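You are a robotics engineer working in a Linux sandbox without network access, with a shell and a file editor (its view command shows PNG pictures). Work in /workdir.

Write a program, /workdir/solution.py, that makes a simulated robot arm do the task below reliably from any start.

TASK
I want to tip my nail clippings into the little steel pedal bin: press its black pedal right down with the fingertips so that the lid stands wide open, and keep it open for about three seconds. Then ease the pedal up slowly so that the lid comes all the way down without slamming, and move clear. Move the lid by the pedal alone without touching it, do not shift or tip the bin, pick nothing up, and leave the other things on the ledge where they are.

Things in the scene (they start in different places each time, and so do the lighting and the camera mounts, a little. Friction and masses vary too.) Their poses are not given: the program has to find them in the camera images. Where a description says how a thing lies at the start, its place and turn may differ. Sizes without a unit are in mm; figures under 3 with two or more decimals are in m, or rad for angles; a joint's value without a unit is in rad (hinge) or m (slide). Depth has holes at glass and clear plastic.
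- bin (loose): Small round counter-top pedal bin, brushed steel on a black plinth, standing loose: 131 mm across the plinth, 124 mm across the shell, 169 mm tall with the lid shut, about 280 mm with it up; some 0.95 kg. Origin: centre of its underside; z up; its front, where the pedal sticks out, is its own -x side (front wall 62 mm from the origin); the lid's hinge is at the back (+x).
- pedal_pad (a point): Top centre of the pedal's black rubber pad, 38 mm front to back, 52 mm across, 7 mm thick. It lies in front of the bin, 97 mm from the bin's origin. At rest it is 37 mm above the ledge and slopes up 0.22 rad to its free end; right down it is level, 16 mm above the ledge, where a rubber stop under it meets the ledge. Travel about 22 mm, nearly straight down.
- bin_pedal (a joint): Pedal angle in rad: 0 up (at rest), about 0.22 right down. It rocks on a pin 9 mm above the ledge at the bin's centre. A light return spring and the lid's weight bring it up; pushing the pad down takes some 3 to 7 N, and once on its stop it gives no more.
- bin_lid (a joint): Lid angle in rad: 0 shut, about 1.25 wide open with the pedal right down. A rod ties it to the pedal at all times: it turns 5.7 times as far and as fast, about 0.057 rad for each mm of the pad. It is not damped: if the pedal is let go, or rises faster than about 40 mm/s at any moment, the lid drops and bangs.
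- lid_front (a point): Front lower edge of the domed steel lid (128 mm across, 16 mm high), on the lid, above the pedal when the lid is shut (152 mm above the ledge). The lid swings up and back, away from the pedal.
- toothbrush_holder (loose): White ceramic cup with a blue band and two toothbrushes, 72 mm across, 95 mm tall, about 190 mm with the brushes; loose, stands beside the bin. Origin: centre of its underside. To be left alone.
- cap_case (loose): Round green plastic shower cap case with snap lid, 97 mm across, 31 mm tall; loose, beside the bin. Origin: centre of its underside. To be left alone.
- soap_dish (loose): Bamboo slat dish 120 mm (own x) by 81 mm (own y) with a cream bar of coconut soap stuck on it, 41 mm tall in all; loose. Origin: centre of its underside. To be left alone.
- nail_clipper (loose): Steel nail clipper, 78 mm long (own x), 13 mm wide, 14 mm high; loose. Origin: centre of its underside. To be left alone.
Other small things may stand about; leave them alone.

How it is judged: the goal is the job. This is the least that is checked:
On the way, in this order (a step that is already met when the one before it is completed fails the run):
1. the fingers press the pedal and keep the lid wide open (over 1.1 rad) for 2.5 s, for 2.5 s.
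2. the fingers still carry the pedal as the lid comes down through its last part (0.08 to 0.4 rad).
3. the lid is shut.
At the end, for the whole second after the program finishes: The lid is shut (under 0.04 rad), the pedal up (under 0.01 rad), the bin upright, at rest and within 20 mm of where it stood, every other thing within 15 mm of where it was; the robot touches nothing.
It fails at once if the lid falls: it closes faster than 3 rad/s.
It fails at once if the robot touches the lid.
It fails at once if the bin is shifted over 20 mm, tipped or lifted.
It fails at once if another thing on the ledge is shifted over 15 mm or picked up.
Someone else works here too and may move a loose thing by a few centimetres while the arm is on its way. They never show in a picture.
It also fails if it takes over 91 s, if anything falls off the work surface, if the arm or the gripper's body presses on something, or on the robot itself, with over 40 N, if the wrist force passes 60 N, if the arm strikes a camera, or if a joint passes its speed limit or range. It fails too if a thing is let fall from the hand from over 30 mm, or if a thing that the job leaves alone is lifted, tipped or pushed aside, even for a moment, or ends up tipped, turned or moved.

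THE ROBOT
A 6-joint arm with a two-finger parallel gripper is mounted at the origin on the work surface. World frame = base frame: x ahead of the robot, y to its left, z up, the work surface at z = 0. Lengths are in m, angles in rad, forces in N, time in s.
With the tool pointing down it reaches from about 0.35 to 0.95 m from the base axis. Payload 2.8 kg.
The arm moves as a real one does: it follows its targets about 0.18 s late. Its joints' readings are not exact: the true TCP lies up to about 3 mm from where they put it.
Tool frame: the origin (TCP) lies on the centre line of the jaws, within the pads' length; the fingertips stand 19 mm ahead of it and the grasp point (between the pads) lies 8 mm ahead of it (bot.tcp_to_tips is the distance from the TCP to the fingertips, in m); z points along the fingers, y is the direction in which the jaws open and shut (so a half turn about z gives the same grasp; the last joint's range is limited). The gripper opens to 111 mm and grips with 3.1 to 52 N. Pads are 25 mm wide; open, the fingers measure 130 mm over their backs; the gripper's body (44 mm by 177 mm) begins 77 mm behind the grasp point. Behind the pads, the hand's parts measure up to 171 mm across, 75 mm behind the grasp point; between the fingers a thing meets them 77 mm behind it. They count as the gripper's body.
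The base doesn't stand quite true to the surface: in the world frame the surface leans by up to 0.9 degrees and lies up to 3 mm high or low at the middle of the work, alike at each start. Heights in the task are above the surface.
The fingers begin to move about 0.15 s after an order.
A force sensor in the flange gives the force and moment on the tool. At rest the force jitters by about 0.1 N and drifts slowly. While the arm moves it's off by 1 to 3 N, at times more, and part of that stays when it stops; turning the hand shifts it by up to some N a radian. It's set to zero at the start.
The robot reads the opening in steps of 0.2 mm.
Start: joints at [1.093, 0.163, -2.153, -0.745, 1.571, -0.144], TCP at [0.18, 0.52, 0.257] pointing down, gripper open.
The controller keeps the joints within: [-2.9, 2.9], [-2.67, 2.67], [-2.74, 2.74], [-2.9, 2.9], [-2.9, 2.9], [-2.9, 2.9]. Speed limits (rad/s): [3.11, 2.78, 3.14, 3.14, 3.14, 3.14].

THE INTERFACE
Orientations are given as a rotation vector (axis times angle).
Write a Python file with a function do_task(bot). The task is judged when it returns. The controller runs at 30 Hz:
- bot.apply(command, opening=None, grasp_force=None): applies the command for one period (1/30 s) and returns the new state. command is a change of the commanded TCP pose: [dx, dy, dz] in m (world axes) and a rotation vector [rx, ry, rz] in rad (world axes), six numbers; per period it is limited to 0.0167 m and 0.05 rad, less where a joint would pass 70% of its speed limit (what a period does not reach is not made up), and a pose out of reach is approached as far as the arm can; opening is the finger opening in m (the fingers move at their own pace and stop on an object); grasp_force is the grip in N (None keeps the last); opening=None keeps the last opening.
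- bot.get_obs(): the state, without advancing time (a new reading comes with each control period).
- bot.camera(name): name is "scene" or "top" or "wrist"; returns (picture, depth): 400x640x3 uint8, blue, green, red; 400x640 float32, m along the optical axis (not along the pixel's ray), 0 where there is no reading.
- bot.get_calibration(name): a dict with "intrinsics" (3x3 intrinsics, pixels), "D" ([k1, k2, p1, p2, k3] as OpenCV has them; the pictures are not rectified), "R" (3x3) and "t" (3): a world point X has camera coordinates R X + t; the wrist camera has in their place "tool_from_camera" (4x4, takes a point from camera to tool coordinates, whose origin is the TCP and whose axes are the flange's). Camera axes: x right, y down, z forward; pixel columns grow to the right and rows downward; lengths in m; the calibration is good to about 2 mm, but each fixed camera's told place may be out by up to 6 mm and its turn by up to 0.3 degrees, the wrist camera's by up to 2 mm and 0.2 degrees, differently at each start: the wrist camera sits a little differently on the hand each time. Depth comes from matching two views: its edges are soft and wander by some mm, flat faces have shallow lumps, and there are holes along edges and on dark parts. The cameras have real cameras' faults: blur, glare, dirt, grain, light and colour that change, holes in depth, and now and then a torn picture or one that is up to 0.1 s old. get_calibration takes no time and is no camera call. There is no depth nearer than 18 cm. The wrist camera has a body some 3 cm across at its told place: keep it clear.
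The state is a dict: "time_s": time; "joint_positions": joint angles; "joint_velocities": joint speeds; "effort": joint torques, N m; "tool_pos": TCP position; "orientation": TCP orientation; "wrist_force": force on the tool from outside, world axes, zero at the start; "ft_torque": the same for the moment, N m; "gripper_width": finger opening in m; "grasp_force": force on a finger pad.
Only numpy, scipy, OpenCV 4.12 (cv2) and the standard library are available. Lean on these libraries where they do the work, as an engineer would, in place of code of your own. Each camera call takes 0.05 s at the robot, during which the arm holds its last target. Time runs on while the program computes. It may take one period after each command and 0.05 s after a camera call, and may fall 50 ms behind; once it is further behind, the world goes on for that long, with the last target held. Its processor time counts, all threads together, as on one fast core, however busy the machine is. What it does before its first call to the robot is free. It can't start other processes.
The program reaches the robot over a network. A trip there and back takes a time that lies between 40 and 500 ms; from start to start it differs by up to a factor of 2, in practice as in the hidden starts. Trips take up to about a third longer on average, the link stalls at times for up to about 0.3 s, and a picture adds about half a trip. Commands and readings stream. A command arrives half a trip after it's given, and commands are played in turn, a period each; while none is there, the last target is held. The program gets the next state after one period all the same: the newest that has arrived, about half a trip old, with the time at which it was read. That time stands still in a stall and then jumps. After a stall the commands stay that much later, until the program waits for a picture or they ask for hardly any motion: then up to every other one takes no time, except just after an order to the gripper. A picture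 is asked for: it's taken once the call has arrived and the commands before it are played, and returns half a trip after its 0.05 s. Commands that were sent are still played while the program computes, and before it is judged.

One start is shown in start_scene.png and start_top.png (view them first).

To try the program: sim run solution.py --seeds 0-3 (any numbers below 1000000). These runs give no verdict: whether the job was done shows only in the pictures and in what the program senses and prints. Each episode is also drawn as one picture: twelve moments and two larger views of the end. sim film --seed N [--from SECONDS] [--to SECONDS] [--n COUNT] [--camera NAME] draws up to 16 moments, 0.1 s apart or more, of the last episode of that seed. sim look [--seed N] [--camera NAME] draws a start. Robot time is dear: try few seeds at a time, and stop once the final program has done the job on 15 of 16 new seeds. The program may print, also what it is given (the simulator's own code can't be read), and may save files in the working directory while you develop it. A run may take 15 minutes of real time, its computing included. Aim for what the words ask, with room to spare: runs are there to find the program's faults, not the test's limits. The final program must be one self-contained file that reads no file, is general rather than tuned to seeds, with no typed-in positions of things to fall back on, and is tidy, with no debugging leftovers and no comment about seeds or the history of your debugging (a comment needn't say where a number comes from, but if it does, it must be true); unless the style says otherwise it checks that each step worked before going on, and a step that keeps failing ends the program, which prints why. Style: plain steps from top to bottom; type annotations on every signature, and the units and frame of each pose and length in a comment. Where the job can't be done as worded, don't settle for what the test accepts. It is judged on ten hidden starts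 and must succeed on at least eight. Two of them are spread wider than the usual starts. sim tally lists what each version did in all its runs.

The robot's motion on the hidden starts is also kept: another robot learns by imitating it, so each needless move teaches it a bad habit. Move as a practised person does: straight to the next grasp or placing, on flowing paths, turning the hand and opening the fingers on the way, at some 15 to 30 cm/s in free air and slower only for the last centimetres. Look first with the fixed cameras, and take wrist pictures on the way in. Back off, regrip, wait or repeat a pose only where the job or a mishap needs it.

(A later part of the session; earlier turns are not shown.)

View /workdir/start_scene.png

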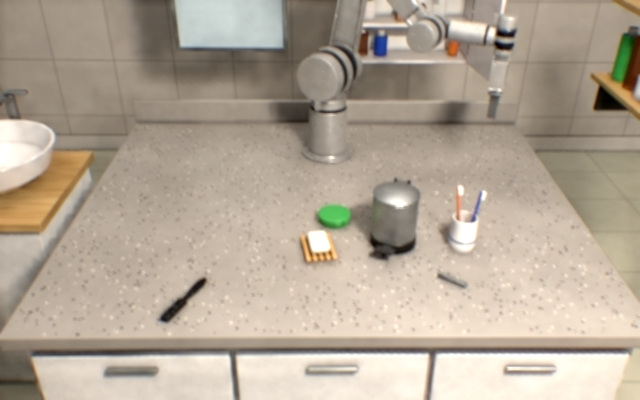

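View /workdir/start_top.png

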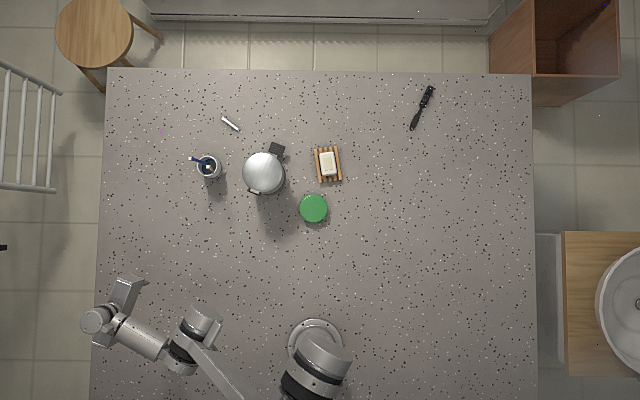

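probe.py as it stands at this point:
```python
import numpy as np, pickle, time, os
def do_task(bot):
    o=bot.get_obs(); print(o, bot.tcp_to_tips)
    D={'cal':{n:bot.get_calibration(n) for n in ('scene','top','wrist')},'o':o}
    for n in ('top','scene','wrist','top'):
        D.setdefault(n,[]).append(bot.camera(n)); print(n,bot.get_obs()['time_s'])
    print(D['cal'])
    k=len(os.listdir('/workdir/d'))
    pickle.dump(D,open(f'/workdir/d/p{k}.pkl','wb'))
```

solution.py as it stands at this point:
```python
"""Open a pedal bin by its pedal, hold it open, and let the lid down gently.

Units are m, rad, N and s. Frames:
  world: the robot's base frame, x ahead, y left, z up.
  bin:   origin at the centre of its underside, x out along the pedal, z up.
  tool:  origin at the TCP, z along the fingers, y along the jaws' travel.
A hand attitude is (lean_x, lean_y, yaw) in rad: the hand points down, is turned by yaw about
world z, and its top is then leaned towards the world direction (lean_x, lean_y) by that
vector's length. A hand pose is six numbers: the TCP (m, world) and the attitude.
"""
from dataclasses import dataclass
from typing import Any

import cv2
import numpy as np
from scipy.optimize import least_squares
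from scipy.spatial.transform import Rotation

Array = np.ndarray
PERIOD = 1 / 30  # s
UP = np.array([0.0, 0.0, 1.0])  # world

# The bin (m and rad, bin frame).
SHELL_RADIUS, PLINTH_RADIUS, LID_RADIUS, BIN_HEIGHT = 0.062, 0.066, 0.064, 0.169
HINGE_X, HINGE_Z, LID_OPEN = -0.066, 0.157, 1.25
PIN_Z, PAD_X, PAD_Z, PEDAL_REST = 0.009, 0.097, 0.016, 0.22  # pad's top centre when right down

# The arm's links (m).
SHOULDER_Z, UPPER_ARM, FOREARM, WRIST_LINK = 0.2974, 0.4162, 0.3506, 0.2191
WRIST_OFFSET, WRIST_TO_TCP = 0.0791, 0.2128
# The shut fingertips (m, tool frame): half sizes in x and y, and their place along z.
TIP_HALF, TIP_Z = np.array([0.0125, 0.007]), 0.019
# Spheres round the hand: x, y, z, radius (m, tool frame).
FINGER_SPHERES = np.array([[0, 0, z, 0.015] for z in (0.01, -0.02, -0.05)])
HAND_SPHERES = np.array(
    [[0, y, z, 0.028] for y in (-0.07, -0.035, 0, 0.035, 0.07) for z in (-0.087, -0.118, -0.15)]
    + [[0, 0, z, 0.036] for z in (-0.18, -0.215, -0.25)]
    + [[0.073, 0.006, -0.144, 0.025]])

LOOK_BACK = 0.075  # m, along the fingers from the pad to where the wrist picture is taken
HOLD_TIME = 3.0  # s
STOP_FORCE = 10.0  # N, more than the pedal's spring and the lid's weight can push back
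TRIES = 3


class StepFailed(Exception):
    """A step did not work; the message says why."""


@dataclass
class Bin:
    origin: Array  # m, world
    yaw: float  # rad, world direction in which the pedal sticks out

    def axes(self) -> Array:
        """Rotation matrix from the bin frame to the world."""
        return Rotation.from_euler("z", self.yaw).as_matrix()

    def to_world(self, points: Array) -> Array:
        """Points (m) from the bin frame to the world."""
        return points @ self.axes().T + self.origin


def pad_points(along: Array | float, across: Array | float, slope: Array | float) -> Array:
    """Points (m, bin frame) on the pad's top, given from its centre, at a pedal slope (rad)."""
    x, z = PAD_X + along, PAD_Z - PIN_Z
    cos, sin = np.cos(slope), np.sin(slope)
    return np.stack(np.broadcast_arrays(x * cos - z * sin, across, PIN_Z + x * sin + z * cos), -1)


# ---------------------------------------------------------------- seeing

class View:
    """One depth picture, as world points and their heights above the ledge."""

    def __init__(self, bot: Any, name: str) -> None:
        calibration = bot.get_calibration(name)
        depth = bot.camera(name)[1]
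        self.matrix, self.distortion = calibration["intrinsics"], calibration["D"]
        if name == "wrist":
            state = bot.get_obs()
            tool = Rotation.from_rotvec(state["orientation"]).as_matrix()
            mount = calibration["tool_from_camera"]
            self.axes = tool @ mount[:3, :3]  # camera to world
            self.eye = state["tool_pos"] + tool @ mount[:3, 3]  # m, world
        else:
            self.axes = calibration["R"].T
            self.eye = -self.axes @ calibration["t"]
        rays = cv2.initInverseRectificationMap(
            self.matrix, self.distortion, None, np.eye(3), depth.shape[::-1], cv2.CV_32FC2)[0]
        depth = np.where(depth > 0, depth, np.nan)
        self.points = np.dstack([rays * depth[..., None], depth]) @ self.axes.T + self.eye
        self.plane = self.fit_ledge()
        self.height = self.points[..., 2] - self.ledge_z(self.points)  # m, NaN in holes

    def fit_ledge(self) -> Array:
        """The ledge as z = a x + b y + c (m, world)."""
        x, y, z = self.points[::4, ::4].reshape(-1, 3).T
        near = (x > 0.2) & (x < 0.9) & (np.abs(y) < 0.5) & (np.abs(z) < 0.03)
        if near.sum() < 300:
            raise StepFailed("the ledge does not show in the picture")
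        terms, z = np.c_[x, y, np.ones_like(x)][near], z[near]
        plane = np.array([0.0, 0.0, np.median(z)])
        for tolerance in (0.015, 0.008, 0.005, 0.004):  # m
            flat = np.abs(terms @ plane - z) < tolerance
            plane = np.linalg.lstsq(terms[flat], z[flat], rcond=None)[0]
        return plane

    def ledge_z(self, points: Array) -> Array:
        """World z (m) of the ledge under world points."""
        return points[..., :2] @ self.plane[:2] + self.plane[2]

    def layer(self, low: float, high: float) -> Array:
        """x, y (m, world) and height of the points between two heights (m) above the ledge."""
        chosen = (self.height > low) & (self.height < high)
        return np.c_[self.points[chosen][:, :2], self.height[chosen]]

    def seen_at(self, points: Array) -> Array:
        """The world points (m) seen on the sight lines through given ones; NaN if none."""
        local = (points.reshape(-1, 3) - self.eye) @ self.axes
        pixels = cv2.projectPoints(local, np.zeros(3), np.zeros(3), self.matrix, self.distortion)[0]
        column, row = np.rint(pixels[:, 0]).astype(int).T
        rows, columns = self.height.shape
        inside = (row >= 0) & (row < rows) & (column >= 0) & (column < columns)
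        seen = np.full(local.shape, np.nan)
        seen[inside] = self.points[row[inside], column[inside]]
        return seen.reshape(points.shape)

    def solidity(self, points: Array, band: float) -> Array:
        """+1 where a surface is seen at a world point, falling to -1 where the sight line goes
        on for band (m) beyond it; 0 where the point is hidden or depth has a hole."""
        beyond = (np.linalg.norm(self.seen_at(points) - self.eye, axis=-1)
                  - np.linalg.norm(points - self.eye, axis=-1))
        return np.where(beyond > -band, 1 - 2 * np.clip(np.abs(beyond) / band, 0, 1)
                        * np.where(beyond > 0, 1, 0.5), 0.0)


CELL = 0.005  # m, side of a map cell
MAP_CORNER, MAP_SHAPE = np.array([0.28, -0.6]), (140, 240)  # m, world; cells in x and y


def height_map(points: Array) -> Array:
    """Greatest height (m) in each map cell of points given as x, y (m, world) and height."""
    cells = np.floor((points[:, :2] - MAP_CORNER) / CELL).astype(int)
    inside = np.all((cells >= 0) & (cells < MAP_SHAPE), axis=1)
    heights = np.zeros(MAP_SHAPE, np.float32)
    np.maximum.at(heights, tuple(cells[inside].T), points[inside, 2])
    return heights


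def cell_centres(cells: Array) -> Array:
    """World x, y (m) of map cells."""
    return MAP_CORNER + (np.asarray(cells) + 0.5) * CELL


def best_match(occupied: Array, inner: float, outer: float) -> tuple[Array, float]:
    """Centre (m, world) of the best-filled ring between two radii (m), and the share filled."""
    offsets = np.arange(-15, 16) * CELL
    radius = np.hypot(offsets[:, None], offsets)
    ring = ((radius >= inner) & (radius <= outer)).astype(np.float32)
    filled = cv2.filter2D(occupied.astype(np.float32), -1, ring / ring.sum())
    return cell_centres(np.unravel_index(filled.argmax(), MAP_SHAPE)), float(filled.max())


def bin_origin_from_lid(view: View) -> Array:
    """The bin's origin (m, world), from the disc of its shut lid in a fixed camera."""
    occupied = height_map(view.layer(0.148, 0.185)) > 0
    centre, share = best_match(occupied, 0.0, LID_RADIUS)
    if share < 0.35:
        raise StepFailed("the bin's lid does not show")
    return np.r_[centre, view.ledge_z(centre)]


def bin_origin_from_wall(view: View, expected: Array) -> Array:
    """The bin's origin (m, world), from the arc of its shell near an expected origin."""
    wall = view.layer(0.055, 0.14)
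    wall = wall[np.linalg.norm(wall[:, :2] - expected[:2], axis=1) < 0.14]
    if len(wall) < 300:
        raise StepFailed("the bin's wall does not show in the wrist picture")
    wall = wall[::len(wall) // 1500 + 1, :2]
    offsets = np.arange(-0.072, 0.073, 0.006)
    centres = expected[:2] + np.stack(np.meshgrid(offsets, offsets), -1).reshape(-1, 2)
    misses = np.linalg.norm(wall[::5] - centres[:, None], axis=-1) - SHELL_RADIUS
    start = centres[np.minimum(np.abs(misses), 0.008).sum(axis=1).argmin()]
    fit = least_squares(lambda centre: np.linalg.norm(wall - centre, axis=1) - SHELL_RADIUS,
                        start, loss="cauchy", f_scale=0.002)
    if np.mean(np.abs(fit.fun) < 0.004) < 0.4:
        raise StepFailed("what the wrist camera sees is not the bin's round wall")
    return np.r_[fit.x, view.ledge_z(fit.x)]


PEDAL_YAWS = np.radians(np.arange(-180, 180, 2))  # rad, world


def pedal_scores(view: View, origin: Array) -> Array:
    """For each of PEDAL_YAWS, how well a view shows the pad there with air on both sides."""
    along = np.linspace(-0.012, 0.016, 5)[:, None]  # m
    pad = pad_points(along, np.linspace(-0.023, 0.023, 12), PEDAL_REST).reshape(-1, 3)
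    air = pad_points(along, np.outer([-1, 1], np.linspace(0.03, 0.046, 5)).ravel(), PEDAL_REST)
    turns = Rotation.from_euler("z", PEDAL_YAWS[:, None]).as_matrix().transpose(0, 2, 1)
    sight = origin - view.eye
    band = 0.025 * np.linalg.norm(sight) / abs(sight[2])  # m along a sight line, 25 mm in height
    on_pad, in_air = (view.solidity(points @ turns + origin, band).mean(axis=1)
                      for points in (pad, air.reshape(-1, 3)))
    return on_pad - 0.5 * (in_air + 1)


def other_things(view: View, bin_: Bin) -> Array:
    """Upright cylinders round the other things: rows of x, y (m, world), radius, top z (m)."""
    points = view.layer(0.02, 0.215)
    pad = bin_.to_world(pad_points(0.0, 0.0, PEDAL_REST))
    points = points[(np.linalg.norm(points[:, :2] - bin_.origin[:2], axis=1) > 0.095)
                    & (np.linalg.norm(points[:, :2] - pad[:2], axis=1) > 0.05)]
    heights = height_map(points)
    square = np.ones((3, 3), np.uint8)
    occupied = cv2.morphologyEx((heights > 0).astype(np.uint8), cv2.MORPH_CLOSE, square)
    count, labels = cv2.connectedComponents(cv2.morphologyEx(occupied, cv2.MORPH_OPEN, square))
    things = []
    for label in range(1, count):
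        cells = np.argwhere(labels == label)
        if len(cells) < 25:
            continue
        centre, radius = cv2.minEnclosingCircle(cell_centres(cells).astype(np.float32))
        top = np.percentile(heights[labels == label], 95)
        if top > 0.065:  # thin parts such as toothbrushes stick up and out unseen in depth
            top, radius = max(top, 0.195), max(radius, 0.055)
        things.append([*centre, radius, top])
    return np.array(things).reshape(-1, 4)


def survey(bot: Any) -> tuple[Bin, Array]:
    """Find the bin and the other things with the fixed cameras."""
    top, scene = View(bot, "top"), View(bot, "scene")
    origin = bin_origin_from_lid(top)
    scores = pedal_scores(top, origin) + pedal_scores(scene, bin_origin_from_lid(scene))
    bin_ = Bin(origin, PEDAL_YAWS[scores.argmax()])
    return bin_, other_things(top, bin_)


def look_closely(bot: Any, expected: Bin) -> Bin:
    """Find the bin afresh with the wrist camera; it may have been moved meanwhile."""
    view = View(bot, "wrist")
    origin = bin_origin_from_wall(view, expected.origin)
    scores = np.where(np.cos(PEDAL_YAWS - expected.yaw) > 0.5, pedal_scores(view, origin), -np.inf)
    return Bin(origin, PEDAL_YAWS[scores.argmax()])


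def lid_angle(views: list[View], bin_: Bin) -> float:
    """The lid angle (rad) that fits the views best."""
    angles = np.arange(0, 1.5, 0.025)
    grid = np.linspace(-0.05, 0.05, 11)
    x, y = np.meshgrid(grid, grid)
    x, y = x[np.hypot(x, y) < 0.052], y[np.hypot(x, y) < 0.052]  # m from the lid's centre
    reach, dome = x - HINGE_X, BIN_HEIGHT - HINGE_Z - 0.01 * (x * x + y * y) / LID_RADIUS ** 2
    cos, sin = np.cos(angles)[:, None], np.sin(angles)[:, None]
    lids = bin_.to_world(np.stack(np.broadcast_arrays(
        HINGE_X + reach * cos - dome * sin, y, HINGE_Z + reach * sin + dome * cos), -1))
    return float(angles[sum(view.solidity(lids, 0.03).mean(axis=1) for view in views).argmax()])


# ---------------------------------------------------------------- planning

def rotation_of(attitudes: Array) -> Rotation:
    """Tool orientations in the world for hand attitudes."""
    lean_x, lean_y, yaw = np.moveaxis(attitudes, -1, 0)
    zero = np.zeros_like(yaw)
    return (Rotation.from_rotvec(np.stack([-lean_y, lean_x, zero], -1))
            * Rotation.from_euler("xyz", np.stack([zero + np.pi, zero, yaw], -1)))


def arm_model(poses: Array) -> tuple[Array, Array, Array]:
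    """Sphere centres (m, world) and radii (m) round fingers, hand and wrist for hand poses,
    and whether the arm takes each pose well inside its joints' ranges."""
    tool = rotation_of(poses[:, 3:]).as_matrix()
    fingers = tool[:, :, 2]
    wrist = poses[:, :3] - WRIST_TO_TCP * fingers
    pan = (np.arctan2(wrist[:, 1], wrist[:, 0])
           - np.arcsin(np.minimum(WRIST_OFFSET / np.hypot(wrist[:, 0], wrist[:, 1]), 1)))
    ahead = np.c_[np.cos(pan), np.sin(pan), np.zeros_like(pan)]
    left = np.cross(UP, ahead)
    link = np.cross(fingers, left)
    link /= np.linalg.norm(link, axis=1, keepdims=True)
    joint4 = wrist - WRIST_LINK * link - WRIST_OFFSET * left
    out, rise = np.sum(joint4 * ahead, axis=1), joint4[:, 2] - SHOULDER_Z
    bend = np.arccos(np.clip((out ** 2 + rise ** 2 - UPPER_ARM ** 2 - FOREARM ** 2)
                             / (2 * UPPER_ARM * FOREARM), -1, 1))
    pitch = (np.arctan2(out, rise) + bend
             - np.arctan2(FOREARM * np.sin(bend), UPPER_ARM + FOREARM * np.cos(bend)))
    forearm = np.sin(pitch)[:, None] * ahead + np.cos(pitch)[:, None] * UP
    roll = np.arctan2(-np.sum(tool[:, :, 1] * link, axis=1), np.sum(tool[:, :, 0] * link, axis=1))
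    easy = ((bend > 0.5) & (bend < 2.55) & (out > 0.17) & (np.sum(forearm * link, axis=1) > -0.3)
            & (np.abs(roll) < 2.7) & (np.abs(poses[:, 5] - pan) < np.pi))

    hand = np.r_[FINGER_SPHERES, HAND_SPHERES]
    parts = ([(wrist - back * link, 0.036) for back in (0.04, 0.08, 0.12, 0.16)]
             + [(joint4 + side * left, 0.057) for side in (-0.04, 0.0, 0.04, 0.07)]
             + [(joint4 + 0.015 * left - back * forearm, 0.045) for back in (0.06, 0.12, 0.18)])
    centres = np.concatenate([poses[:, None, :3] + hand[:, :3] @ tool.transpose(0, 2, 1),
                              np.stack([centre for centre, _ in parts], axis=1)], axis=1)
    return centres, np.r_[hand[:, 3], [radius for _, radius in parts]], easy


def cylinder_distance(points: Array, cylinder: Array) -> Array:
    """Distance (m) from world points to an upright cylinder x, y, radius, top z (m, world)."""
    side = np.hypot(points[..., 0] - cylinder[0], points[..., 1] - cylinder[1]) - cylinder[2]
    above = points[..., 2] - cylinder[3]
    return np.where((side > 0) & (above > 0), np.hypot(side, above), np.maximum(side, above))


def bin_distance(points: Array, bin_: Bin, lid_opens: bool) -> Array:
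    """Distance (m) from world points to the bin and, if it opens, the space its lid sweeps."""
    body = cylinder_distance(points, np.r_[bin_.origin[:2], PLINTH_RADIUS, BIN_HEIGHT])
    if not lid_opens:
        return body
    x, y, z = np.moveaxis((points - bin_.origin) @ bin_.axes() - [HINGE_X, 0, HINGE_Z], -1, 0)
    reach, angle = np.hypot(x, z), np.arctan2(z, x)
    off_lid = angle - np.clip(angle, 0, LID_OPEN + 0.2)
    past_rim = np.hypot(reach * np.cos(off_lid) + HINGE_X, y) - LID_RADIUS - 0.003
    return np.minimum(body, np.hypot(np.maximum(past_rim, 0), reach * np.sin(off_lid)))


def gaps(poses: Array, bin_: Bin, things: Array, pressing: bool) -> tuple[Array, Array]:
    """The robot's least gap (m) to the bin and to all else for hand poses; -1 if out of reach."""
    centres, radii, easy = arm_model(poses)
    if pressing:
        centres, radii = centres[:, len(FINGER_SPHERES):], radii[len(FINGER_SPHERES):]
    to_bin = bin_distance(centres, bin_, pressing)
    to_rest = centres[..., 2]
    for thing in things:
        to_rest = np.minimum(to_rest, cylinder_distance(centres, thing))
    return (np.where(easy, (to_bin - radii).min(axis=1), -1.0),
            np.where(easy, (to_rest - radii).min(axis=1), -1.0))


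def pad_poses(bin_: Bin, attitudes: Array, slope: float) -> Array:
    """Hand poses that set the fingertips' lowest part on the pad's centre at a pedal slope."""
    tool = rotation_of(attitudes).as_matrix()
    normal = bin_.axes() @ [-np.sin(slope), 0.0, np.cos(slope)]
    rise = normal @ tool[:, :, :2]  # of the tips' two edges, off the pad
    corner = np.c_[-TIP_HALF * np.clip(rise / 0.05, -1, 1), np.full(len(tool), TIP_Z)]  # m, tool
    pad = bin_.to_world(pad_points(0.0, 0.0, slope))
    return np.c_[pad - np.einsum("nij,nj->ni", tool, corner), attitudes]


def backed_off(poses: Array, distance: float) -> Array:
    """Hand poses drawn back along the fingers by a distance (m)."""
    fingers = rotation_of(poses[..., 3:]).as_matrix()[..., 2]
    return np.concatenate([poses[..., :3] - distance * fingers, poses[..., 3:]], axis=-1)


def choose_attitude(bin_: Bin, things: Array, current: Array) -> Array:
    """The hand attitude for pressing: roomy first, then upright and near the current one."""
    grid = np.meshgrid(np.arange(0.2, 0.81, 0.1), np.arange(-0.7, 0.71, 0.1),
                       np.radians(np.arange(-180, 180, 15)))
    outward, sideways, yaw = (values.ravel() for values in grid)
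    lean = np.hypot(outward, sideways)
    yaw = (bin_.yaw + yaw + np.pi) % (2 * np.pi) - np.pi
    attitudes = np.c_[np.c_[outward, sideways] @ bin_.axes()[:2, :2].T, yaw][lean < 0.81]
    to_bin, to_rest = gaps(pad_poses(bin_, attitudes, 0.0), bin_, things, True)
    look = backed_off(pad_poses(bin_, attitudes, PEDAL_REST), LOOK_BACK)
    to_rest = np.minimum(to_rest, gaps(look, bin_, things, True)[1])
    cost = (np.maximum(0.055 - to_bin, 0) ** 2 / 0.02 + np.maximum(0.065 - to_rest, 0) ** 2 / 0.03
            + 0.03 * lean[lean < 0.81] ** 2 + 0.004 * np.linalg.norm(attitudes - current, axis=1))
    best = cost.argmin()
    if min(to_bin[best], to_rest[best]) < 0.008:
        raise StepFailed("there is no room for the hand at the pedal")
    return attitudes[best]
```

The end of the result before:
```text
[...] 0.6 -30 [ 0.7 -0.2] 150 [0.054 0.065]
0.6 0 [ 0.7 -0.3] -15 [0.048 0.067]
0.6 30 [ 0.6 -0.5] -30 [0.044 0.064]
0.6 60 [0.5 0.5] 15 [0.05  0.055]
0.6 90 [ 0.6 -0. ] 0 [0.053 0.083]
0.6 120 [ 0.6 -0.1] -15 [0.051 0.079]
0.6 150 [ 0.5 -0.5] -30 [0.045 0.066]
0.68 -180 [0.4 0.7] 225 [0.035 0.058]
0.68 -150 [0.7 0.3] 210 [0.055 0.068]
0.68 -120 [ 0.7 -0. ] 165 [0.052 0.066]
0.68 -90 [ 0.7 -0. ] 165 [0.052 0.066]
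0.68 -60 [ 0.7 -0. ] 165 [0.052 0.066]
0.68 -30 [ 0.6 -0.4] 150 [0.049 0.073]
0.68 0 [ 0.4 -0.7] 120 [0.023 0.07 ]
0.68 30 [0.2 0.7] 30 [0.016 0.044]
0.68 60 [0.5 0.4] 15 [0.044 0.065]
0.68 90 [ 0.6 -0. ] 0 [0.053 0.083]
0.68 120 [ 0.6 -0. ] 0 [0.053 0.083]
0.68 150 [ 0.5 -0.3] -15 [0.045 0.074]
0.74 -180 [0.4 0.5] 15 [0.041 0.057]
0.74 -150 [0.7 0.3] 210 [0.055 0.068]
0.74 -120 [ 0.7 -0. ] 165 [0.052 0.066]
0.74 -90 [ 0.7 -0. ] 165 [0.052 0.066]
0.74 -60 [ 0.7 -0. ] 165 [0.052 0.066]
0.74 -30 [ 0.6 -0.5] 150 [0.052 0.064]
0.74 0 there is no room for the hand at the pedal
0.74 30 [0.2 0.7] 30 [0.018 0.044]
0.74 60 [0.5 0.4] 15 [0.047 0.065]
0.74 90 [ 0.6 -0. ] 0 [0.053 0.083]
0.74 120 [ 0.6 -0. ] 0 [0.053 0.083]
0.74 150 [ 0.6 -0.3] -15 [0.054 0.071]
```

```bash
cd /workdir; cat > probe.py <<'E'
import numpy as np, pickle
def do_task(bot):
    D={'cal':{n:bot.get_calibration(n) for n in ('scene','top','wrist')},'o':bot.get_obs()}
    for n in ('top','scene'): D[n]=[bot.camera(n)]
    k=int(abs(D['cal']['top']['t'].sum())*1e7)%100000
    print(k); pickle.dump(D,open(f'/workdir/d/f{k}.pkl','wb'))
E
sim run probe.py --seeds 2-21 | grep -v peaks | tr '\n' ' '
cat > off2.py <<'E'
import pickle,glob,cv2,numpy as np,solution as S
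exec(open('off.py').read().split('for k in')[0])
ims=[]
for f in sorted(glob.glob('d/[fp]*.pkl')):
    D=pickle.load(open(f,'rb'));b=B(D)
    top,sc=[S.View(b,n) for n in('top','scene')]
    o=S.bin_origin_from_lid(top);o2=np.r_[o[:2],sc.ledge_z(o)]
    s1=S.pedal_scores(top,o);s2=S.pedal_scores(sc,o2);s=s1+s2;y=S.PEDAL_YAWS[s.argmax()];far=np.cos(S.PEDAL_YAWS-y)<.8
    try: ow=S.bin_origin_from_wall(sc,o)-o
    except Exception as e: ow=None
    print(f,o,ow,*[f'{np.degrees(S.PEDAL_YAWS[a.argmax()]):5.0f} {a.max():5.2f} {a[far].max():5.2f} |' for a in (s1,s2,s)])
    bn=S.Bin(o,y);im=cv2.resize(D['top'][0][0],None,fx=2,fy=2);c=D['cal']['top']
    def dr(P,col):
        X=(P@c['R'].T+c['t'])@c['intrinsics'].T;cv2.polylines(im,[np.int32(X[:,:2]/X[:,2:]*2+1)],True,col)
    a=np.linspace(0,6.28,30);ci=np.c_[np.cos(a),np.sin(a),0*a]
    dr(o+ci*.064+[0,0,.155],(0,0,255));dr(bn.to_world(S.pad_points(np.array([-1,1,1,-1])*.019,np.array([-1,-1,1,1])*.026,.22)),(0,255,255))
    for t in S.other_things(top,bn):dr(ci*t[2]+[t[0],t[1],t[3]/2],(255,0,0) if t[3]>.1 else (0,200,0))
    ims.append(im[140:540,390:870])
while len(ims)%4:ims.append(ims[0]*0)
cv2.imwrite('m.png',np.vstack([np.hstack(ims[i:i+4]) for i in range(0,len(ims),4)]))
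E
python3 off2.py
```

View /workdir/m.png

```text
seed 2: ran (2.3 s)   printed:     6489 seed 3: ran (2.18 s)   printed:     96694 seed 4: ran (1.97 s)   printed:     30525 seed 5: ran (2.44 s)   printed:     7646 seed 6: ran (2.23 s)   printed:     32438 seed 7: ran (1.97 s)   printed:     83641 seed 8: ran (2.02 s)   printed:     20471 seed 9: ran (2.12 s)   printed:     48013 seed 10: ran (2.11 s)   printed:     44251 seed 11: ran (2.28 s)   printed:     86826 seed 12: ran (2.15 s)   printed:     77169 seed 13: ran (2.15 s)   printed:     49435 seed 14: ran (2.1 s)   printed:     27938 seed 15: ran (1.93 s)   printed:     59293 seed 16: ran (2.13 s)   printed:     44594 seed 17: ran (1.97 s)   printed:     22059 seed 18: ran (2.15 s)   printed:     69769 seed 19: ran (1.97 s)   printed:     28366 seed 20: ran (2.26 s)   printed:     57863 seed 21: ran (2.38 s)   printed:     88585 20 run d/f20471.pkl [0.552 0.148 0.004] [ 0.012  0.003 -0.007]  -126  0.19 -0.44 |  -116 -0.01 -0.25 |  -122 -0.07 -0.98 |
d/f22059.pkl [ 0.578  0.052 -0.   ] [ 0.017 -0.007 -0.001]   -62  0.54 -0.51 |   -40 -0.12 -0.24 |   -58 -0.21 -0.79 |
d/f27938.pkl [ 0.562 -0.022 -0.004] [0.007 0.01  0.006]    34  0.31 -0.73 |    30  0.09 -0.28 |    32  0.35 -1.28 |
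d/f28366.pkl [0.603 0.218 0.001] [-0.008 -0.005  0.006]   178  0.21 -0.51 |   144 -0.26 -0.33 |   178 -0.29 -1.40 |
d/f30525.pkl [ 0.578 -0.002 -0.007] [ 0.001 -0.002  0.018]   156 -0.02 -0.57 |  -158 -0.29 -0.29 |   152 -0.43 -1.27 |
d/f32438.pkl [0.618 0.023 0.005] [ 0.     0.    -0.007]  -168  0.43 -0.50 |  -150 -0.28 -0.29 |  -168 -0.07 -1.28 |
d/f44251.pkl [ 0.573 -0.083 -0.004] [0.011 0.008 0.003]   104  0.51 -0.49 |    96 -0.10 -0.20 |   102  0.11 -0.91 |
d/f44594.pkl [ 0.568 -0.127 -0.002] [ 0.006  0.019 -0.008]   120  0.34 -0.47 |   114  0.07 -0.19 |   120  0.22 -0.95 |
d/f48013.pkl [0.588 0.003 0.004] [-0.006  0.005 -0.006]   -10  0.24 -0.70 |   -12  0.42 -0.25 |   -10  0.64 -1.25 |
d/f49435.pkl [0.568 0.177 0.013] [-0.003 -0.009 -0.015]   -10  0.26 -0.61 |   -16  0.52 -0.28 |   -12  0.64 -1.28 |
d/f57863.pkl [ 0.483 -0.047  0.012] [ 0.003  0.007 -0.019]   -32  0.17 -0.85 |   -26  0.28 -0.33 |   -28  0.43 -1.32 |
d/f59293.pkl [0.542 0.098 0.001] [ 0.003  0.011 -0.001]    70  0.29 -0.71 |    64 -0.23 -0.28 |    70 -0.11 -1.12 |
d/f6489.pkl [ 0.618 -0.052  0.004] [-0.006  0.    -0.006]   -44  0.25 -0.48 |   -48  0.46 -0.27 |   -48  0.67 -1.27 |
d/f69769.pkl [ 0.583  0.103 -0.016] [0.004 0.005 0.011]  -158  0.63 -0.39 |  -156 -0.25 -0.28 |  -156  0.38 -1.23 |
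d/f7646.pkl [0.528 0.203 0.007] [-0.003 -0.003 -0.008]   -48 -0.04 -0.38 |   -44  0.19 -0.28 |   -48  0.14 -1.28 |
d/f77169.pkl [0.647 0.088 0.004] [ 0.004 -0.01  -0.015]   -46  0.09 -0.39 |   -46  0.10 -0.28 |   -46  0.19 -1.22 |
d/f83641.pkl [ 0.522 -0.002 -0.006] [-0.005  0.006  0.011]   160  0.48 -0.53 |  -160 -0.29 -0.29 |   160 -0.02 -1.34 |
d/f86826.pkl [ 0.552 -0.012 -0.008] [-0.002 -0.01   0.005]  -174  0.05 -0.55 |   160 -0.28 -0.48 |  -174 -0.45 -1.24 |
d/f88585.pkl [ 0.528 -0.032  0.006] [ 0.001 -0.004 -0.004]   138  0.34 -0.52 |   142 -0.17 -0.28 |   142  0.15 -1.27 |
d/f96694.pkl [0.522 0.042 0.003] [-0.01  -0.001 -0.009]  -132  0.21 -0.53 |  -134 -0.07 -0.27 |  -132  0.14 -1.27 |
d/p0.pkl [0.568 0.042 0.001] [ 0.013 -0.009 -0.007]    70  0.29 -0.48 |    66  0.51 -0.24 |    70  0.66 -0.80 |
d/p1.pkl [ 0.647 -0.047 -0.002] [-0.009 -0.001  0.   ]   118  0.31 -0.50 |   122 -0.09 -0.27 |   120  0.18 -1.18 |
```

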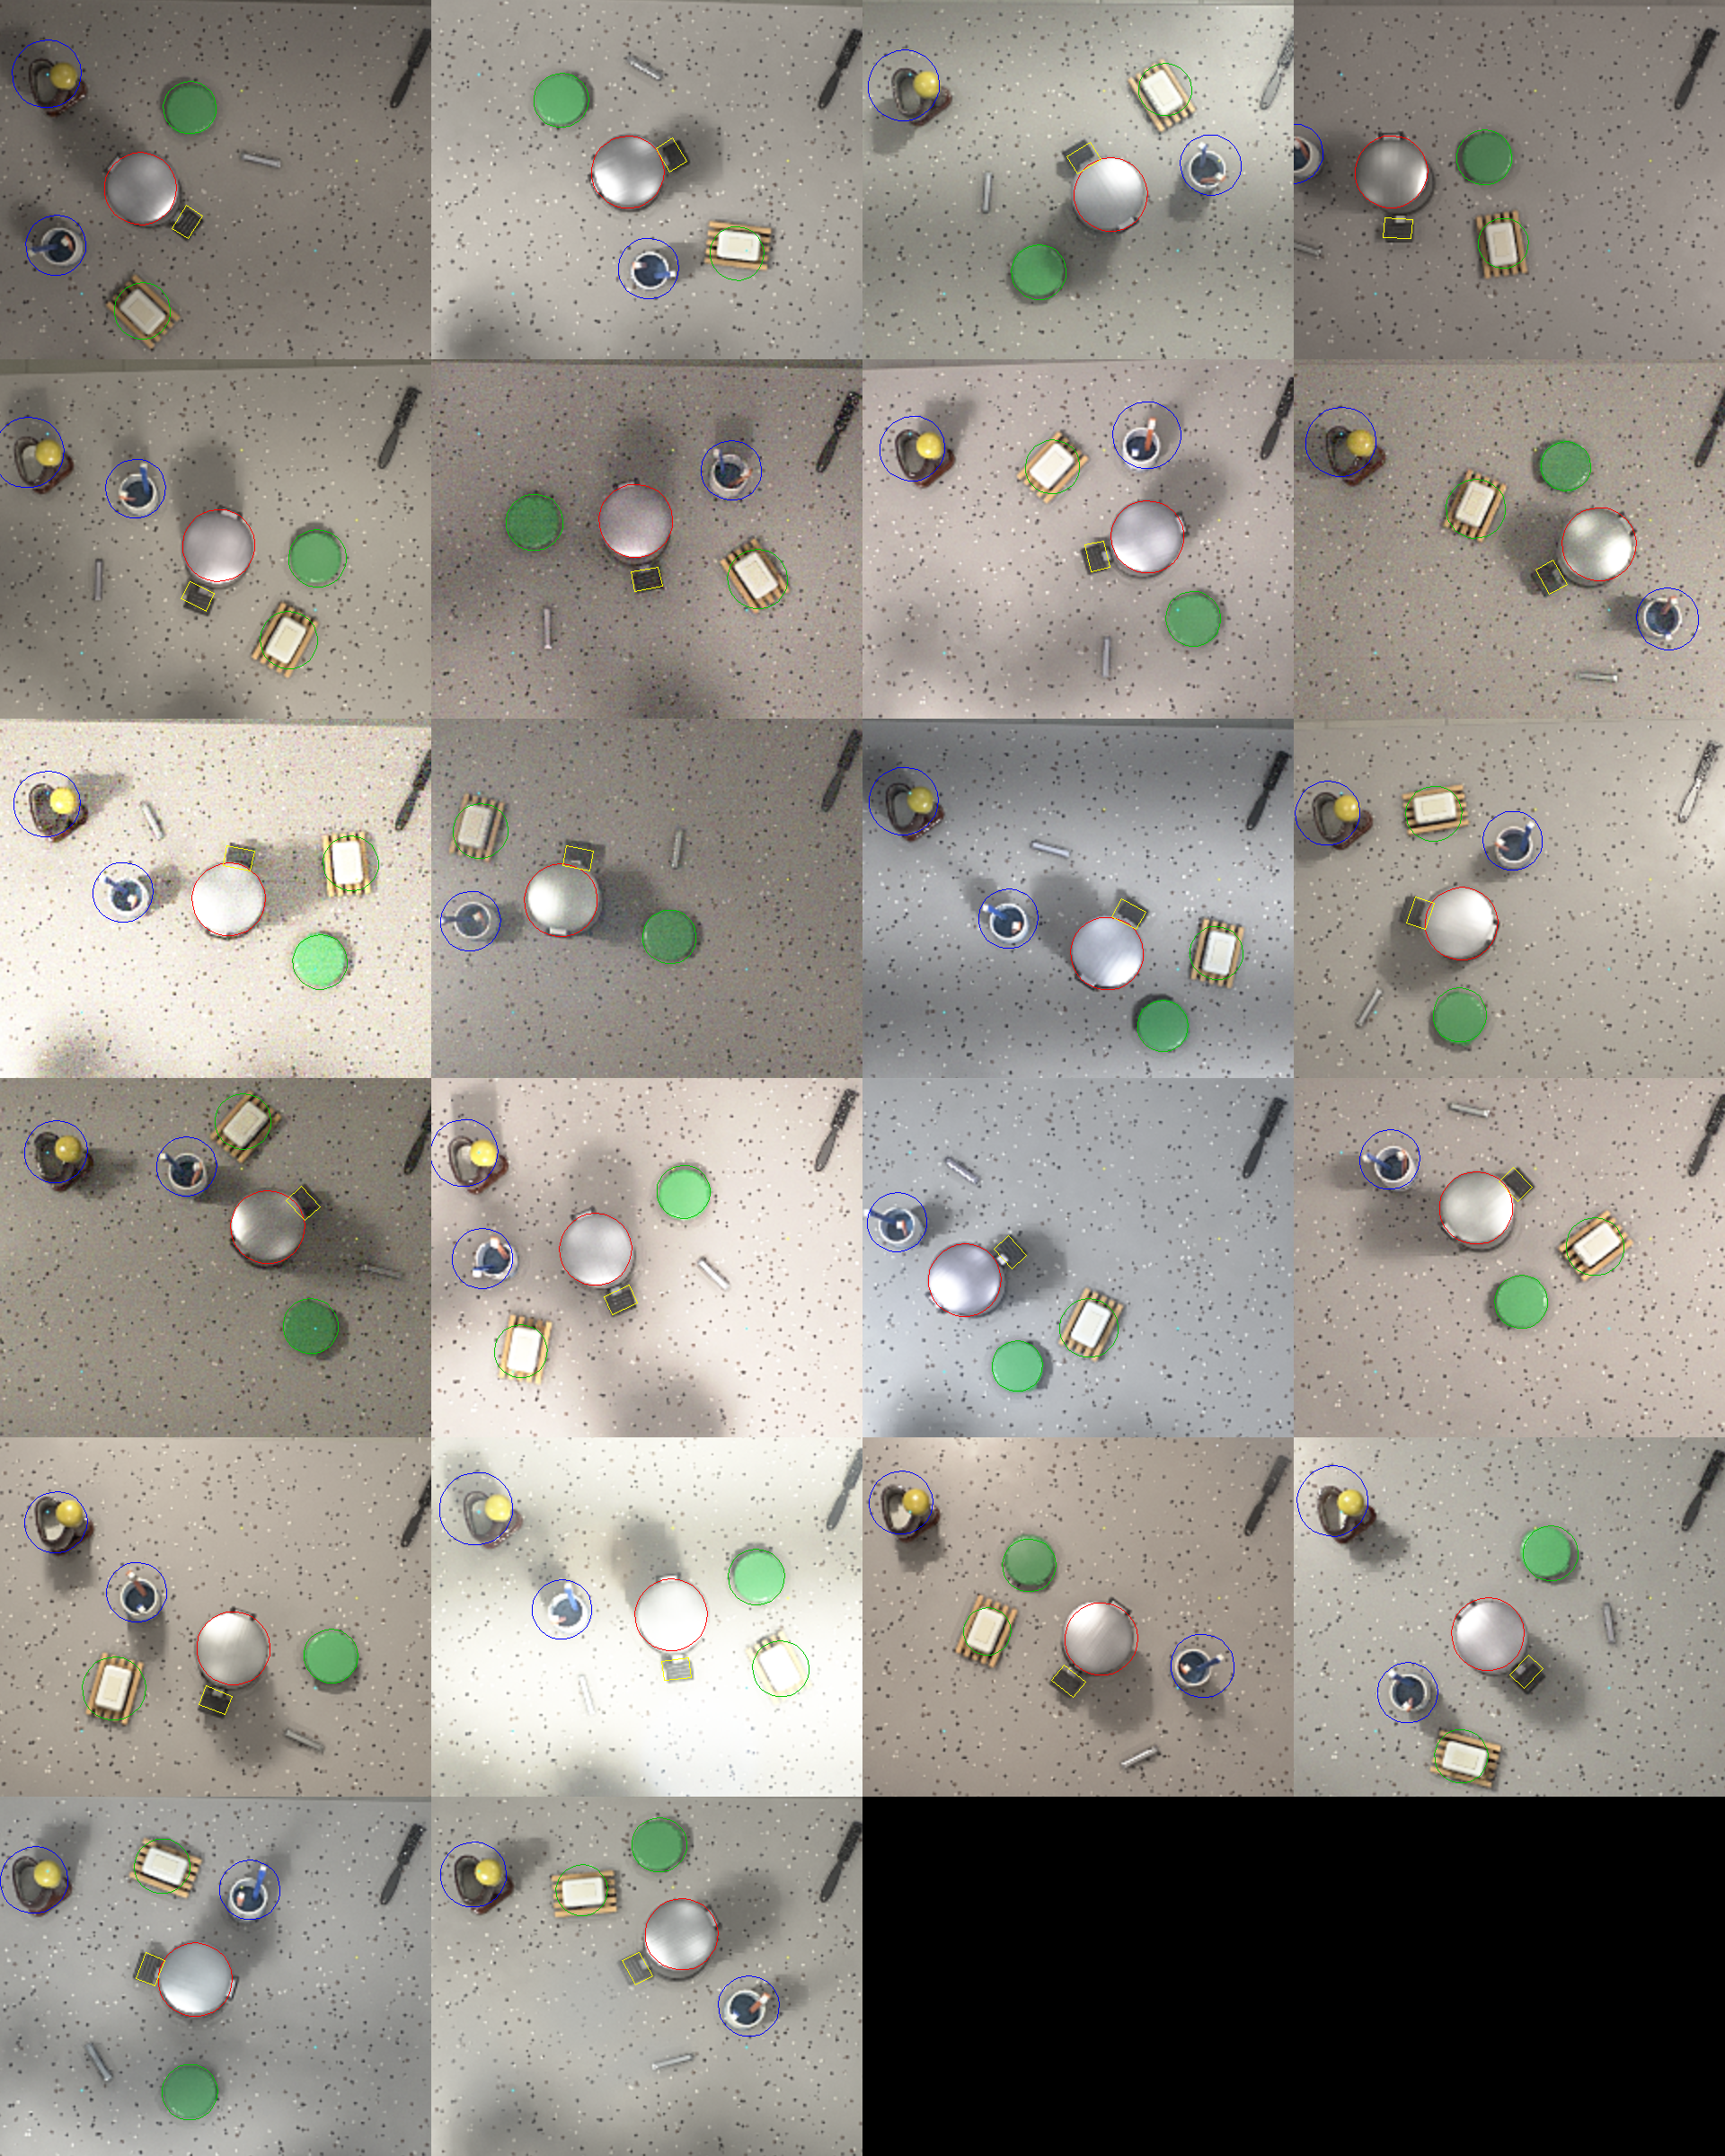

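```bash
cd /workdir; python3 - <<'E'
s=open('solution.py').read()
def rep(a,b):
    global s
    assert s.count(a)==1,a
    s=s.replace(a,b)
rep("from scipy.optimize","from scipy.interpolate import CubicHermiteSpline, make_interp_spline\nfrom scipy.optimize")
rep("""    scores = pedal_scores(top, origin) + pedal_scores(scene, bin_origin_from_lid(scene))
    bin_ = Bin(origin, PEDAL_YAWS[scores.argmax()])
""","""    scores = pedal_scores(top, origin) + pedal_scores(scene, np.r_[origin[:2], scene.ledge_z(origin)])
    bin_ = Bin(np.r_[origin[:2], 0.0], PEDAL_YAWS[scores.argmax()])
""")
rep("""((bend > 0.5) & (bend < 2.55) & (out > 0.17) & (np.sum(forearm * link, axis=1) > -0.3)
""","""((bend > 0.4) & (bend < 2.62) & (out > 0.16) & (np.sum(forearm * link, axis=1) > -0.8)
""")
rep("pad = bin_.to_world(pad_points(0.0, 0.0, slope))","pad = bin_.to_world(pad_points(0.004, 0.0, slope))")
rep("np.arange(0.2, 0.81, 0.1), np.arange(-0.7, 0.71, 0.1)","np.arange(0.0, 0.81, 0.1), np.arange(-0.8, 0.81, 0.1)")
rep("yaw = (bin_.yaw + yaw + np.pi) % (2 * np.pi) - np.pi","bearing = np.arctan2(bin_.origin[1], bin_.origin[0])\n    yaw = (bin_.yaw + yaw - bearing + np.pi) % (2 * np.pi) - np.pi + bearing")
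rep("np.maximum(0.055 - to_bin, 0) ** 2 / 0.02 + np.maximum(0.065 - to_rest, 0) ** 2 / 0.03","np.maximum(0.042 - to_bin, 0) ** 2 / 0.015 + np.maximum(0.065 - to_rest, 0) ** 2 / 0.04")
s+='''

def curves(start: Array, first: Array, second: Array, end: Array) -> Array:
    """Cubic Bezier paths of hand poses, one for each row of control points (m, world)."""
    t = np.linspace(0, 1, 25)[:, None]
    places = ((1 - t) ** 3 * start[:3] + 3 * t * (1 - t) ** 2 * first[:, None]
              + 3 * t * t * (1 - t) * second[:, None] + t ** 3 * end[:3])
    attitudes = start[3:] + (end[3:] - start[3:]) * t * (2 - t)
    return np.concatenate([places, np.broadcast_to(attitudes, places.shape)], axis=-1)


def plan_transit(start: Array, end: Array, bin_: Bin, things: Array) -> Array:
    """The shortest arc of hand poses from start to end that keeps well clear of everything."""
    lift, drop, out = (values.reshape(-1, 1) for values in np.meshgrid(
        [-0.04, 0.0, 0.06, 0.12], np.arange(0.04, 0.35, 0.05), [0.0, 0.05, 0.1]))  # m
    first = start[:3] + (end[:3] - start[:3]) * [0.4, 0.4, 0.0] + lift * UP
    second = end[:3] + drop * UP + out * bin_.axes()[:, 0]
    paths = curves(start, first, second, end)
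    room = np.minimum(*gaps(paths.reshape(-1, 6), bin_, things, False)).reshape(len(paths), -1)
    length = np.linalg.norm(np.diff(paths[..., :3], axis=1), axis=-1).sum(axis=1)
    best = (length + 300 * np.sum(np.maximum(0.055 - room, 0) ** 2, axis=1)).argmin()
    if room[best].min() < 0.008:
        raise StepFailed("there is no clear way to the pedal")
    return paths[best]


# ---------------------------------------------------------------- moving

class Arm:
    """Sends hand poses to the robot, fingers shut, and keeps the last one sent."""

    def __init__(self, bot: Any) -> None:
        self.bot = bot
        self.state = bot.get_obs()
        tool = Rotation.from_rotvec(self.state["orientation"]).as_matrix()
        self.pose = np.r_[self.state["tool_pos"], -tool[:2, 2], np.arctan2(tool[1, 0], tool[0, 0])]

    def step(self, pose: Array) -> None:
        """Command a hand pose for one period."""
        turn = (rotation_of(pose[3:]) * rotation_of(self.pose[3:]).inv()).as_rotvec()
        self.state = self.bot.apply(np.r_[pose[:3] - self.pose[:3], turn], 0.0, 25.0)
        self.pose = pose

    def hold(self, seconds: float) -> None:
        for _ in range(round(seconds / PERIOD)):
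            self.step(self.pose)

    def follow(self, path: Array, peak: float, first: float = 0.0, last: float = 0.0) -> None:
        """Run smoothly along hand poses, with peak, first and last speeds in m/s."""
        strides = np.linalg.norm(np.diff(path, axis=0) * [1, 1, 1, 0.15, 0.15, 0.15], axis=1)
        travelled = np.r_[0, np.cumsum(strides)]  # m, a turn of 1 rad counting as 0.15 m
        count = int(np.ceil(1.5 * travelled[-1] / peak / PERIOD))
        progress = CubicHermiteSpline([0, count * PERIOD], [0, travelled[-1]], [first, last])
        spline = make_interp_spline(travelled, path, k=min(3, len(path) - 1))
        for pose in spline(progress(np.arange(1, count + 1) * PERIOD)):
            self.step(pose)


def pedal_pose(bin_: Bin, attitude: Array, height: float) -> Array:
    """The hand pose on the pad's arc at a height (m) over its right-down position."""
    return pad_poses(bin_, attitude[None], np.arcsin(height / PAD_X))[0]


def do_task(bot: Any) -> None:
    arm = Arm(bot)
    bin_, things = survey(bot)
    attitude = choose_attitude(bin_, things, arm.pose[3:])
    look = backed_off(pad_poses(bin_, attitude[None], PEDAL_REST)[0], LOOK_BACK)
    arm.follow(plan_transit(arm.pose, look, bin_, things), 0.3)
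    arm.hold(0.2)
    print(bin_, attitude, arm.pose[:3] - arm.state["tool_pos"])
    bin_ = look_closely(bot, bin_)
    print(bin_, arm.pose[:3] - bot.get_obs()["tool_pos"])
    height = 0.03
    above = pedal_pose(bin_, attitude, height)
    arm.follow(curves(arm.pose, (arm.pose[:3] * .7 + above[:3] * .3)[None], above[None, :3] + 0.02 * UP, above)[0], 0.12, last=0.012)
    f0 = arm.state["wrist_force"][2]
    while arm.state["wrist_force"][2] - f0 < 13 and height > -0.008:
        height -= (0.012 if height > 0.006 else 0.002) * PERIOD
        arm.step(pedal_pose(bin_, attitude, height))
    arm.hold(1.0)
    print(height, lid_angle([View(bot, "top"), View(bot, "scene")], bin_))
    arm.hold(1.0)
    while height < 0.028:
        height += 0.007 * PERIOD
        arm.step(pedal_pose(bin_, attitude, height))
    arm.follow(np.array([arm.pose, backed_off(arm.pose, 0.1)]), 0.15)
    print(lid_angle([View(bot, "top"), View(bot, "scene")], bin_))
'''
open('solution.py','w').write(s)
E
cat > wrap.txt <<'E'

_inner = do_task
class _Rec:
    def __init__(s,b): s.b=b; s.L=[]; s.P=[]; s.tcp_to_tips=b.tcp_to_tips; s.c=np.zeros(3)
    def apply(s,c,*a,**k):
        o=s.b.apply(c,*a,**k); s.c=s.c+c[:3]; s.L.append((s.c,o)); return o
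    def get_obs(s): return s.b.get_obs()
    def get_calibration(s,n): return s.b.get_calibration(n)
    def camera(s,n):
        r=s.b.camera(n); s.P.append((n,r,s.b.get_obs(),len(s.L))); return r
def do_task(bot):
    import pickle
    r=_Rec(bot); o=bot.get_obs(); r.c=o['tool_pos'].copy()
    cal={n:bot.get_calibration(n) for n in ('scene','top','wrist')}
    k=int(abs(cal['top']['t'].sum())*1e7)%100000; print('tag',k)
    try: _inner(r)
    finally: pickle.dump((cal,r.L,r.P),open(f'/workdir/d/r{k}.pkl','wb'))
E
cat > off3.py <<'E'
import pickle,glob,time,numpy as np,solution as S
exec(open('off.py').read().split('for k in')[0])
st=np.array([.18,.519,.257,0,0,1.237])
def go(bn,th):
    try:
        a=S.choose_attitude(bn,th,st[3:]);g=S.gaps(S.pad_poses(bn,a[None],0),bn,th,True)
        look=S.backed_off(S.pad_poses(bn,a[None],.22)[0],S.LOOK_BACK);p=S.plan_transit(st,look,bn,th);gp=S.gaps(p,bn,th,False)
        print(bn.origin[:2],round(np.degrees(bn.yaw)),'lean',a[:2]@bn.axes()[:2,:2],round(np.degrees(a[2]-bn.yaw))%360,'press',np.ravel(g),'path',np.min(gp,1),'look',np.array(gp)[:,-1],'zmax %.2f'%p[:,2].max())
    except S.StepFailed as e:print(bn,e)
for f in sorted(glob.glob('d/[fp]*.pkl')): go(*S.survey(B(pickle.load(open(f,'rb')))))
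for r in (.44,.48,.52,.56,.66,.70,.74):
  for yaw in ((150,165,180,-165,-150) if r<.6 else (-30,-15,0,15,30,45)): go(S.Bin(np.array([r,0,0]),np.radians(yaw)),np.zeros((0,4)))
E
python3 off3.py
```

```text
Bin(origin=array([0.552, 0.148, 0.   ]), yaw=np.float64(-2.129301687433082)) there is no clear way to the pedal
[0.578 0.052] -58 lean [ 0.6 -0. ] 150 press [0.04  0.064] path [0.052 0.088] look [0.052 0.1  ] zmax 0.27
[ 0.562 -0.022] 32 lean [ 0.7 -0.3] 330 press [0.039 0.06 ] path [0.06  0.085] look [0.06  0.093] zmax 0.26
[0.603 0.218] 178 lean [ 0.5 -0. ] 345 press [0.043 0.07 ] path [0.044 0.103] look [0.044 0.103] zmax 0.26
[ 0.578 -0.002] 152 lean [ 0.4 -0.2] 345 press [0.037 0.083] path [0.039 0.104] look [0.039 0.104] zmax 0.26
Bin(origin=array([0.618, 0.023, 0.   ]), yaw=np.float64(-2.9321531433504737)) there is no clear way to the pedal
[ 0.573 -0.083] 102 lean [ 0.4 -0. ] 0 press [0.037 0.071] path [0.037 0.105] look [0.037 0.105] zmax 0.26
[ 0.568 -0.127] 120 lean [ 0.4 -0. ] 0 press [0.037 0.067] path [0.037 0.105] look [0.037 0.105] zmax 0.26
[0.588 0.003] -10 lean [0.7 0.1] 30 press [0.043 0.061] path [0.052 0.055] look [0.059 0.096] zmax 0.29
[0.568 0.177] -12 lean [ 0.6 -0.2] 150 press [0.04  0.073] path [0.052 0.063] look [0.052 0.099] zmax 0.28
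[ 0.483 -0.047] -28 lean [ 0.6 -0.3] 135 press [0.036 0.065] path [0.053 0.069] look [0.053 0.097] zmax 0.29
[0.542 0.098] 70 lean [0.4 0.4] 15 press [0.041 0.066] path [0.041 0.078] look [0.041 0.087] zmax 0.26
[ 0.618 -0.052] -48 lean [ 0.6 -0. ] 150 press [0.04  0.064] path [0.052 0.1  ] look [0.052 0.1  ] zmax 0.27
Bin(origin=array([0.583, 0.103, 0.   ]), yaw=np.float64(-2.722713633111154)) there is no clear way to the pedal
[0.528 0.203] -48 lean [ 0.6 -0. ] 150 press [0.04  0.064] path [0.052 0.1  ] look [0.052 0.1  ] zmax 0.27
[0.647 0.088] -46 lean [ 0.6 -0. ] 150 press [0.04  0.064] path [0.052 0.1  ] look [0.052 0.1  ] zmax 0.27
[ 0.522 -0.002] 160 lean [ 0.3 -0.5] 330 press [0.032 0.035] path [0.037 0.074] look [0.037 0.074] zmax 0.26
Bin(origin=array([ 0.552, -0.012,  0.   ]), yaw=np.float64(-3.036872898470133)) there is no clear way to the pedal
[ 0.528 -0.032] 142 lean [ 0.5 -0.3] 330 press [0.042 0.055] path [0.046 0.1  ] look [0.046 0.1  ] zmax 0.26
Bin(origin=array([0.522, 0.042, 0.   ]), yaw=np.float64(-2.303834612632515)) there is no clear way to the pedal
[0.568 0.042] 70 lean [0.4 0.3] 15 press [0.04  0.075] path [0.04  0.063] look [0.04  0.084] zmax 0.26
[ 0.647 -0.047] 120 lean [ 0.4 -0. ] 0 press [0.037 0.067] path [0.037 0.105] look [0.037 0.105] zmax 0.26
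[0.44 0.  ] 150 lean [ 0.3 -0.7] 315 press [0.031 0.057] path [0.044 0.093] look [0.044 0.093] zmax 0.26
[0.44 0.  ] 165 lean [ 0.  -0.8] 315 press [0.017 0.036] path [0.025 0.091] look [0.025 0.091] zmax 0.26
Bin(origin=array([0.44, 0.  , 0.  ]), yaw=np.float64(3.141592653589793)) there is no room for the hand at the pedal
Bin(origin=array([0.44, 0.  , 0.  ]), yaw=np.float64(-2.8797932657906435)) there is no clear way to the pedal
Bin(origin=array([0.44, 0.  , 0.  ]), yaw=np.float64(-2.6179938779914944)) there is no clear way to the pedal
[0.48 0.  ] 150 lean [ 0.3 -0.5] 345 press [0.035 0.057] path [0.035 0.101] look [0.035 0.101] zmax 0.26
[0.48 0.  ] 165 lean [ 0.2 -0.7] 345 press [0.033 0.035] path [0.032 0.094] look [0.032 0.094] zmax 0.26
Bin(origin=array([0.48, 0.  , 0.  ]), yaw=np.float64(3.141592653589793)) there is no clear way to the pedal
Bin(origin=array([0.48, 0.  , 0.  ]), yaw=np.float64(-2.8797932657906435)) there is no clear way to the pedal
Bin(origin=array([0.48, 0.  , 0.  ]), yaw=np.float64(-2.6179938779914944)) there is no clear way to the pedal
[0.52 0.  ] 150 lean [ 0.4 -0.4] 345 press [0.042 0.066] path [0.041 0.101] look [0.041 0.101] zmax 0.26
[0.52 0.  ] 165 lean [ 0.3 -0.6] 330 press [0.036 0.056] path [0.039 0.098] look [0.039 0.098] zmax 0.26
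[0.52 0.  ] 180 lean [ 0.1 -0.7] 330 press [0.025 0.041] path [0.027 0.095] look [0.027 0.095] zmax 0.26
Bin(origin=array([0.52, 0.  , 0.  ]), yaw=np.float64(-2.8797932657906435)) there is no clear way to the pedal
Bin(origin=array([0.52, 0.  , 0.  ]), yaw=np.float64(-2.6179938779914944)) there is no clear way to the pedal
[0.56 0.  ] 150 lean [ 0.4 -0.2] 345 press [0.037 0.083] path [0.039 0.104] look [0.039 0.104] zmax 0.29
[0.56 0.  ] 165 lean [ 0.4 -0.5] 330 press [0.04  0.066] path [0.045 0.099] look [0.045 0.099] zmax 0.26
Bin(origin=array([0.56, 0.  , 0.  ]), yaw=np.float64(3.141592653589793)) there is no clear way to the pedal
Bin(origin=array([0.56, 0.  , 0.  ]), yaw=np.float64(-2.8797932657906435)) there is no clear way to the pedal
Bin(origin=array([0.56, 0.  , 0.  ]), yaw=np.float64(-2.6179938779914944)) there is no clear way to the pedal
[0.66 0.  ] -30 lean [ 0.6 -0.2] 150 press [0.043 0.073] path [0.052 0.099] look [0.052 0.099] zmax 0.26
[0.66 0.  ] -15 lean [ 0.6 -0.4] 135 press [0.041 0.068] path [0.053 0.095] look [0.054 0.095] zmax 0.26
[0.66 0.  ] 0 lean [ 0.5 -0.6] 315 press [0.031 0.064] path [0.05  0.091] look [0.05  0.091] zmax 0.32
[0.66 0.  ] 15 lean [ 0.4 -0.7] 300 press [0.024 0.06 ] path [0.037 0.09 ] look [0.045 0.09 ] zmax 0.34
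[0.66 0.  ] 30 lean [0.1 0.6] 30 press [0.02  0.052] path [0.024 0.099] look [0.024 0.099] zmax 0.26
[0.66 0.  ] 45 lean [0.3 0.6] 30 press [0.034 0.056] path [0.039 0.098] look [0.039 0.098] zmax 0.26
[0.7 0. ] -30 lean [ 0.6 -0.1] 150 press [0.039 0.069] path [0.045 0.1  ] look [0.052 0.1  ] zmax 0.31
[0.7 0. ] -15 lean [ 0.5 -0.6] 135 press [0.038 0.068] path [0.05  0.091] look [0.05  0.091] zmax 0.30
[0.7 0. ] 0 lean [ 0.4 -0.7] 120 press [0.024 0.07 ] path [0.037 0.09 ] look [0.045 0.09 ] zmax 0.33
[0.7 0. ] 15 lean [0.  0.7] 30 press [0.017 0.038] path [0.019 0.095] look [0.019 0.095] zmax 0.30
[0.7 0. ] 30 lean [0.1 0.6] 30 press [0.02  0.052] path [0.024 0.099] look [0.024 0.099] zmax 0.26
[0.7 0. ] 45 lean [0.3 0.6] 30 press [0.036 0.056] path [0.039 0.098] look [0.039 0.098] zmax 0.26
[0.74 0.  ] -30 lean [ 0.5 -0.4] 150 press [0.037 0.075] path [0.048 0.097] look [0.048 0.097] zmax 0.30
[0.74 0.  ] -15 lean [ 0.4 -0.7] 135 press [0.036 0.058] path [0.049 0.09 ] look [0.049 0.09 ] zmax 0.28
Bin(origin=array([0.74, 0.  , 0.  ]), yaw=np.float64(0.0)) there is no room for the hand at the pedal
[0.74 0.  ] 15 lean [0.  0.7] 30 press [0.017 0.038] path [0.019 0.095] look [0.019 0.095] zmax 0.30
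[0.74 0.  ] 30 lean [0.1 0.6] 30 press [0.02  0.052] path [0.024 0.099] look [0.024 0.099] zmax 0.26
[0.74 0.  ] 45 lean [0.3 0.6] 30 press [0.036 0.056] path [0.039 0.098] look [0.039 0.098] zmax 0.26
```

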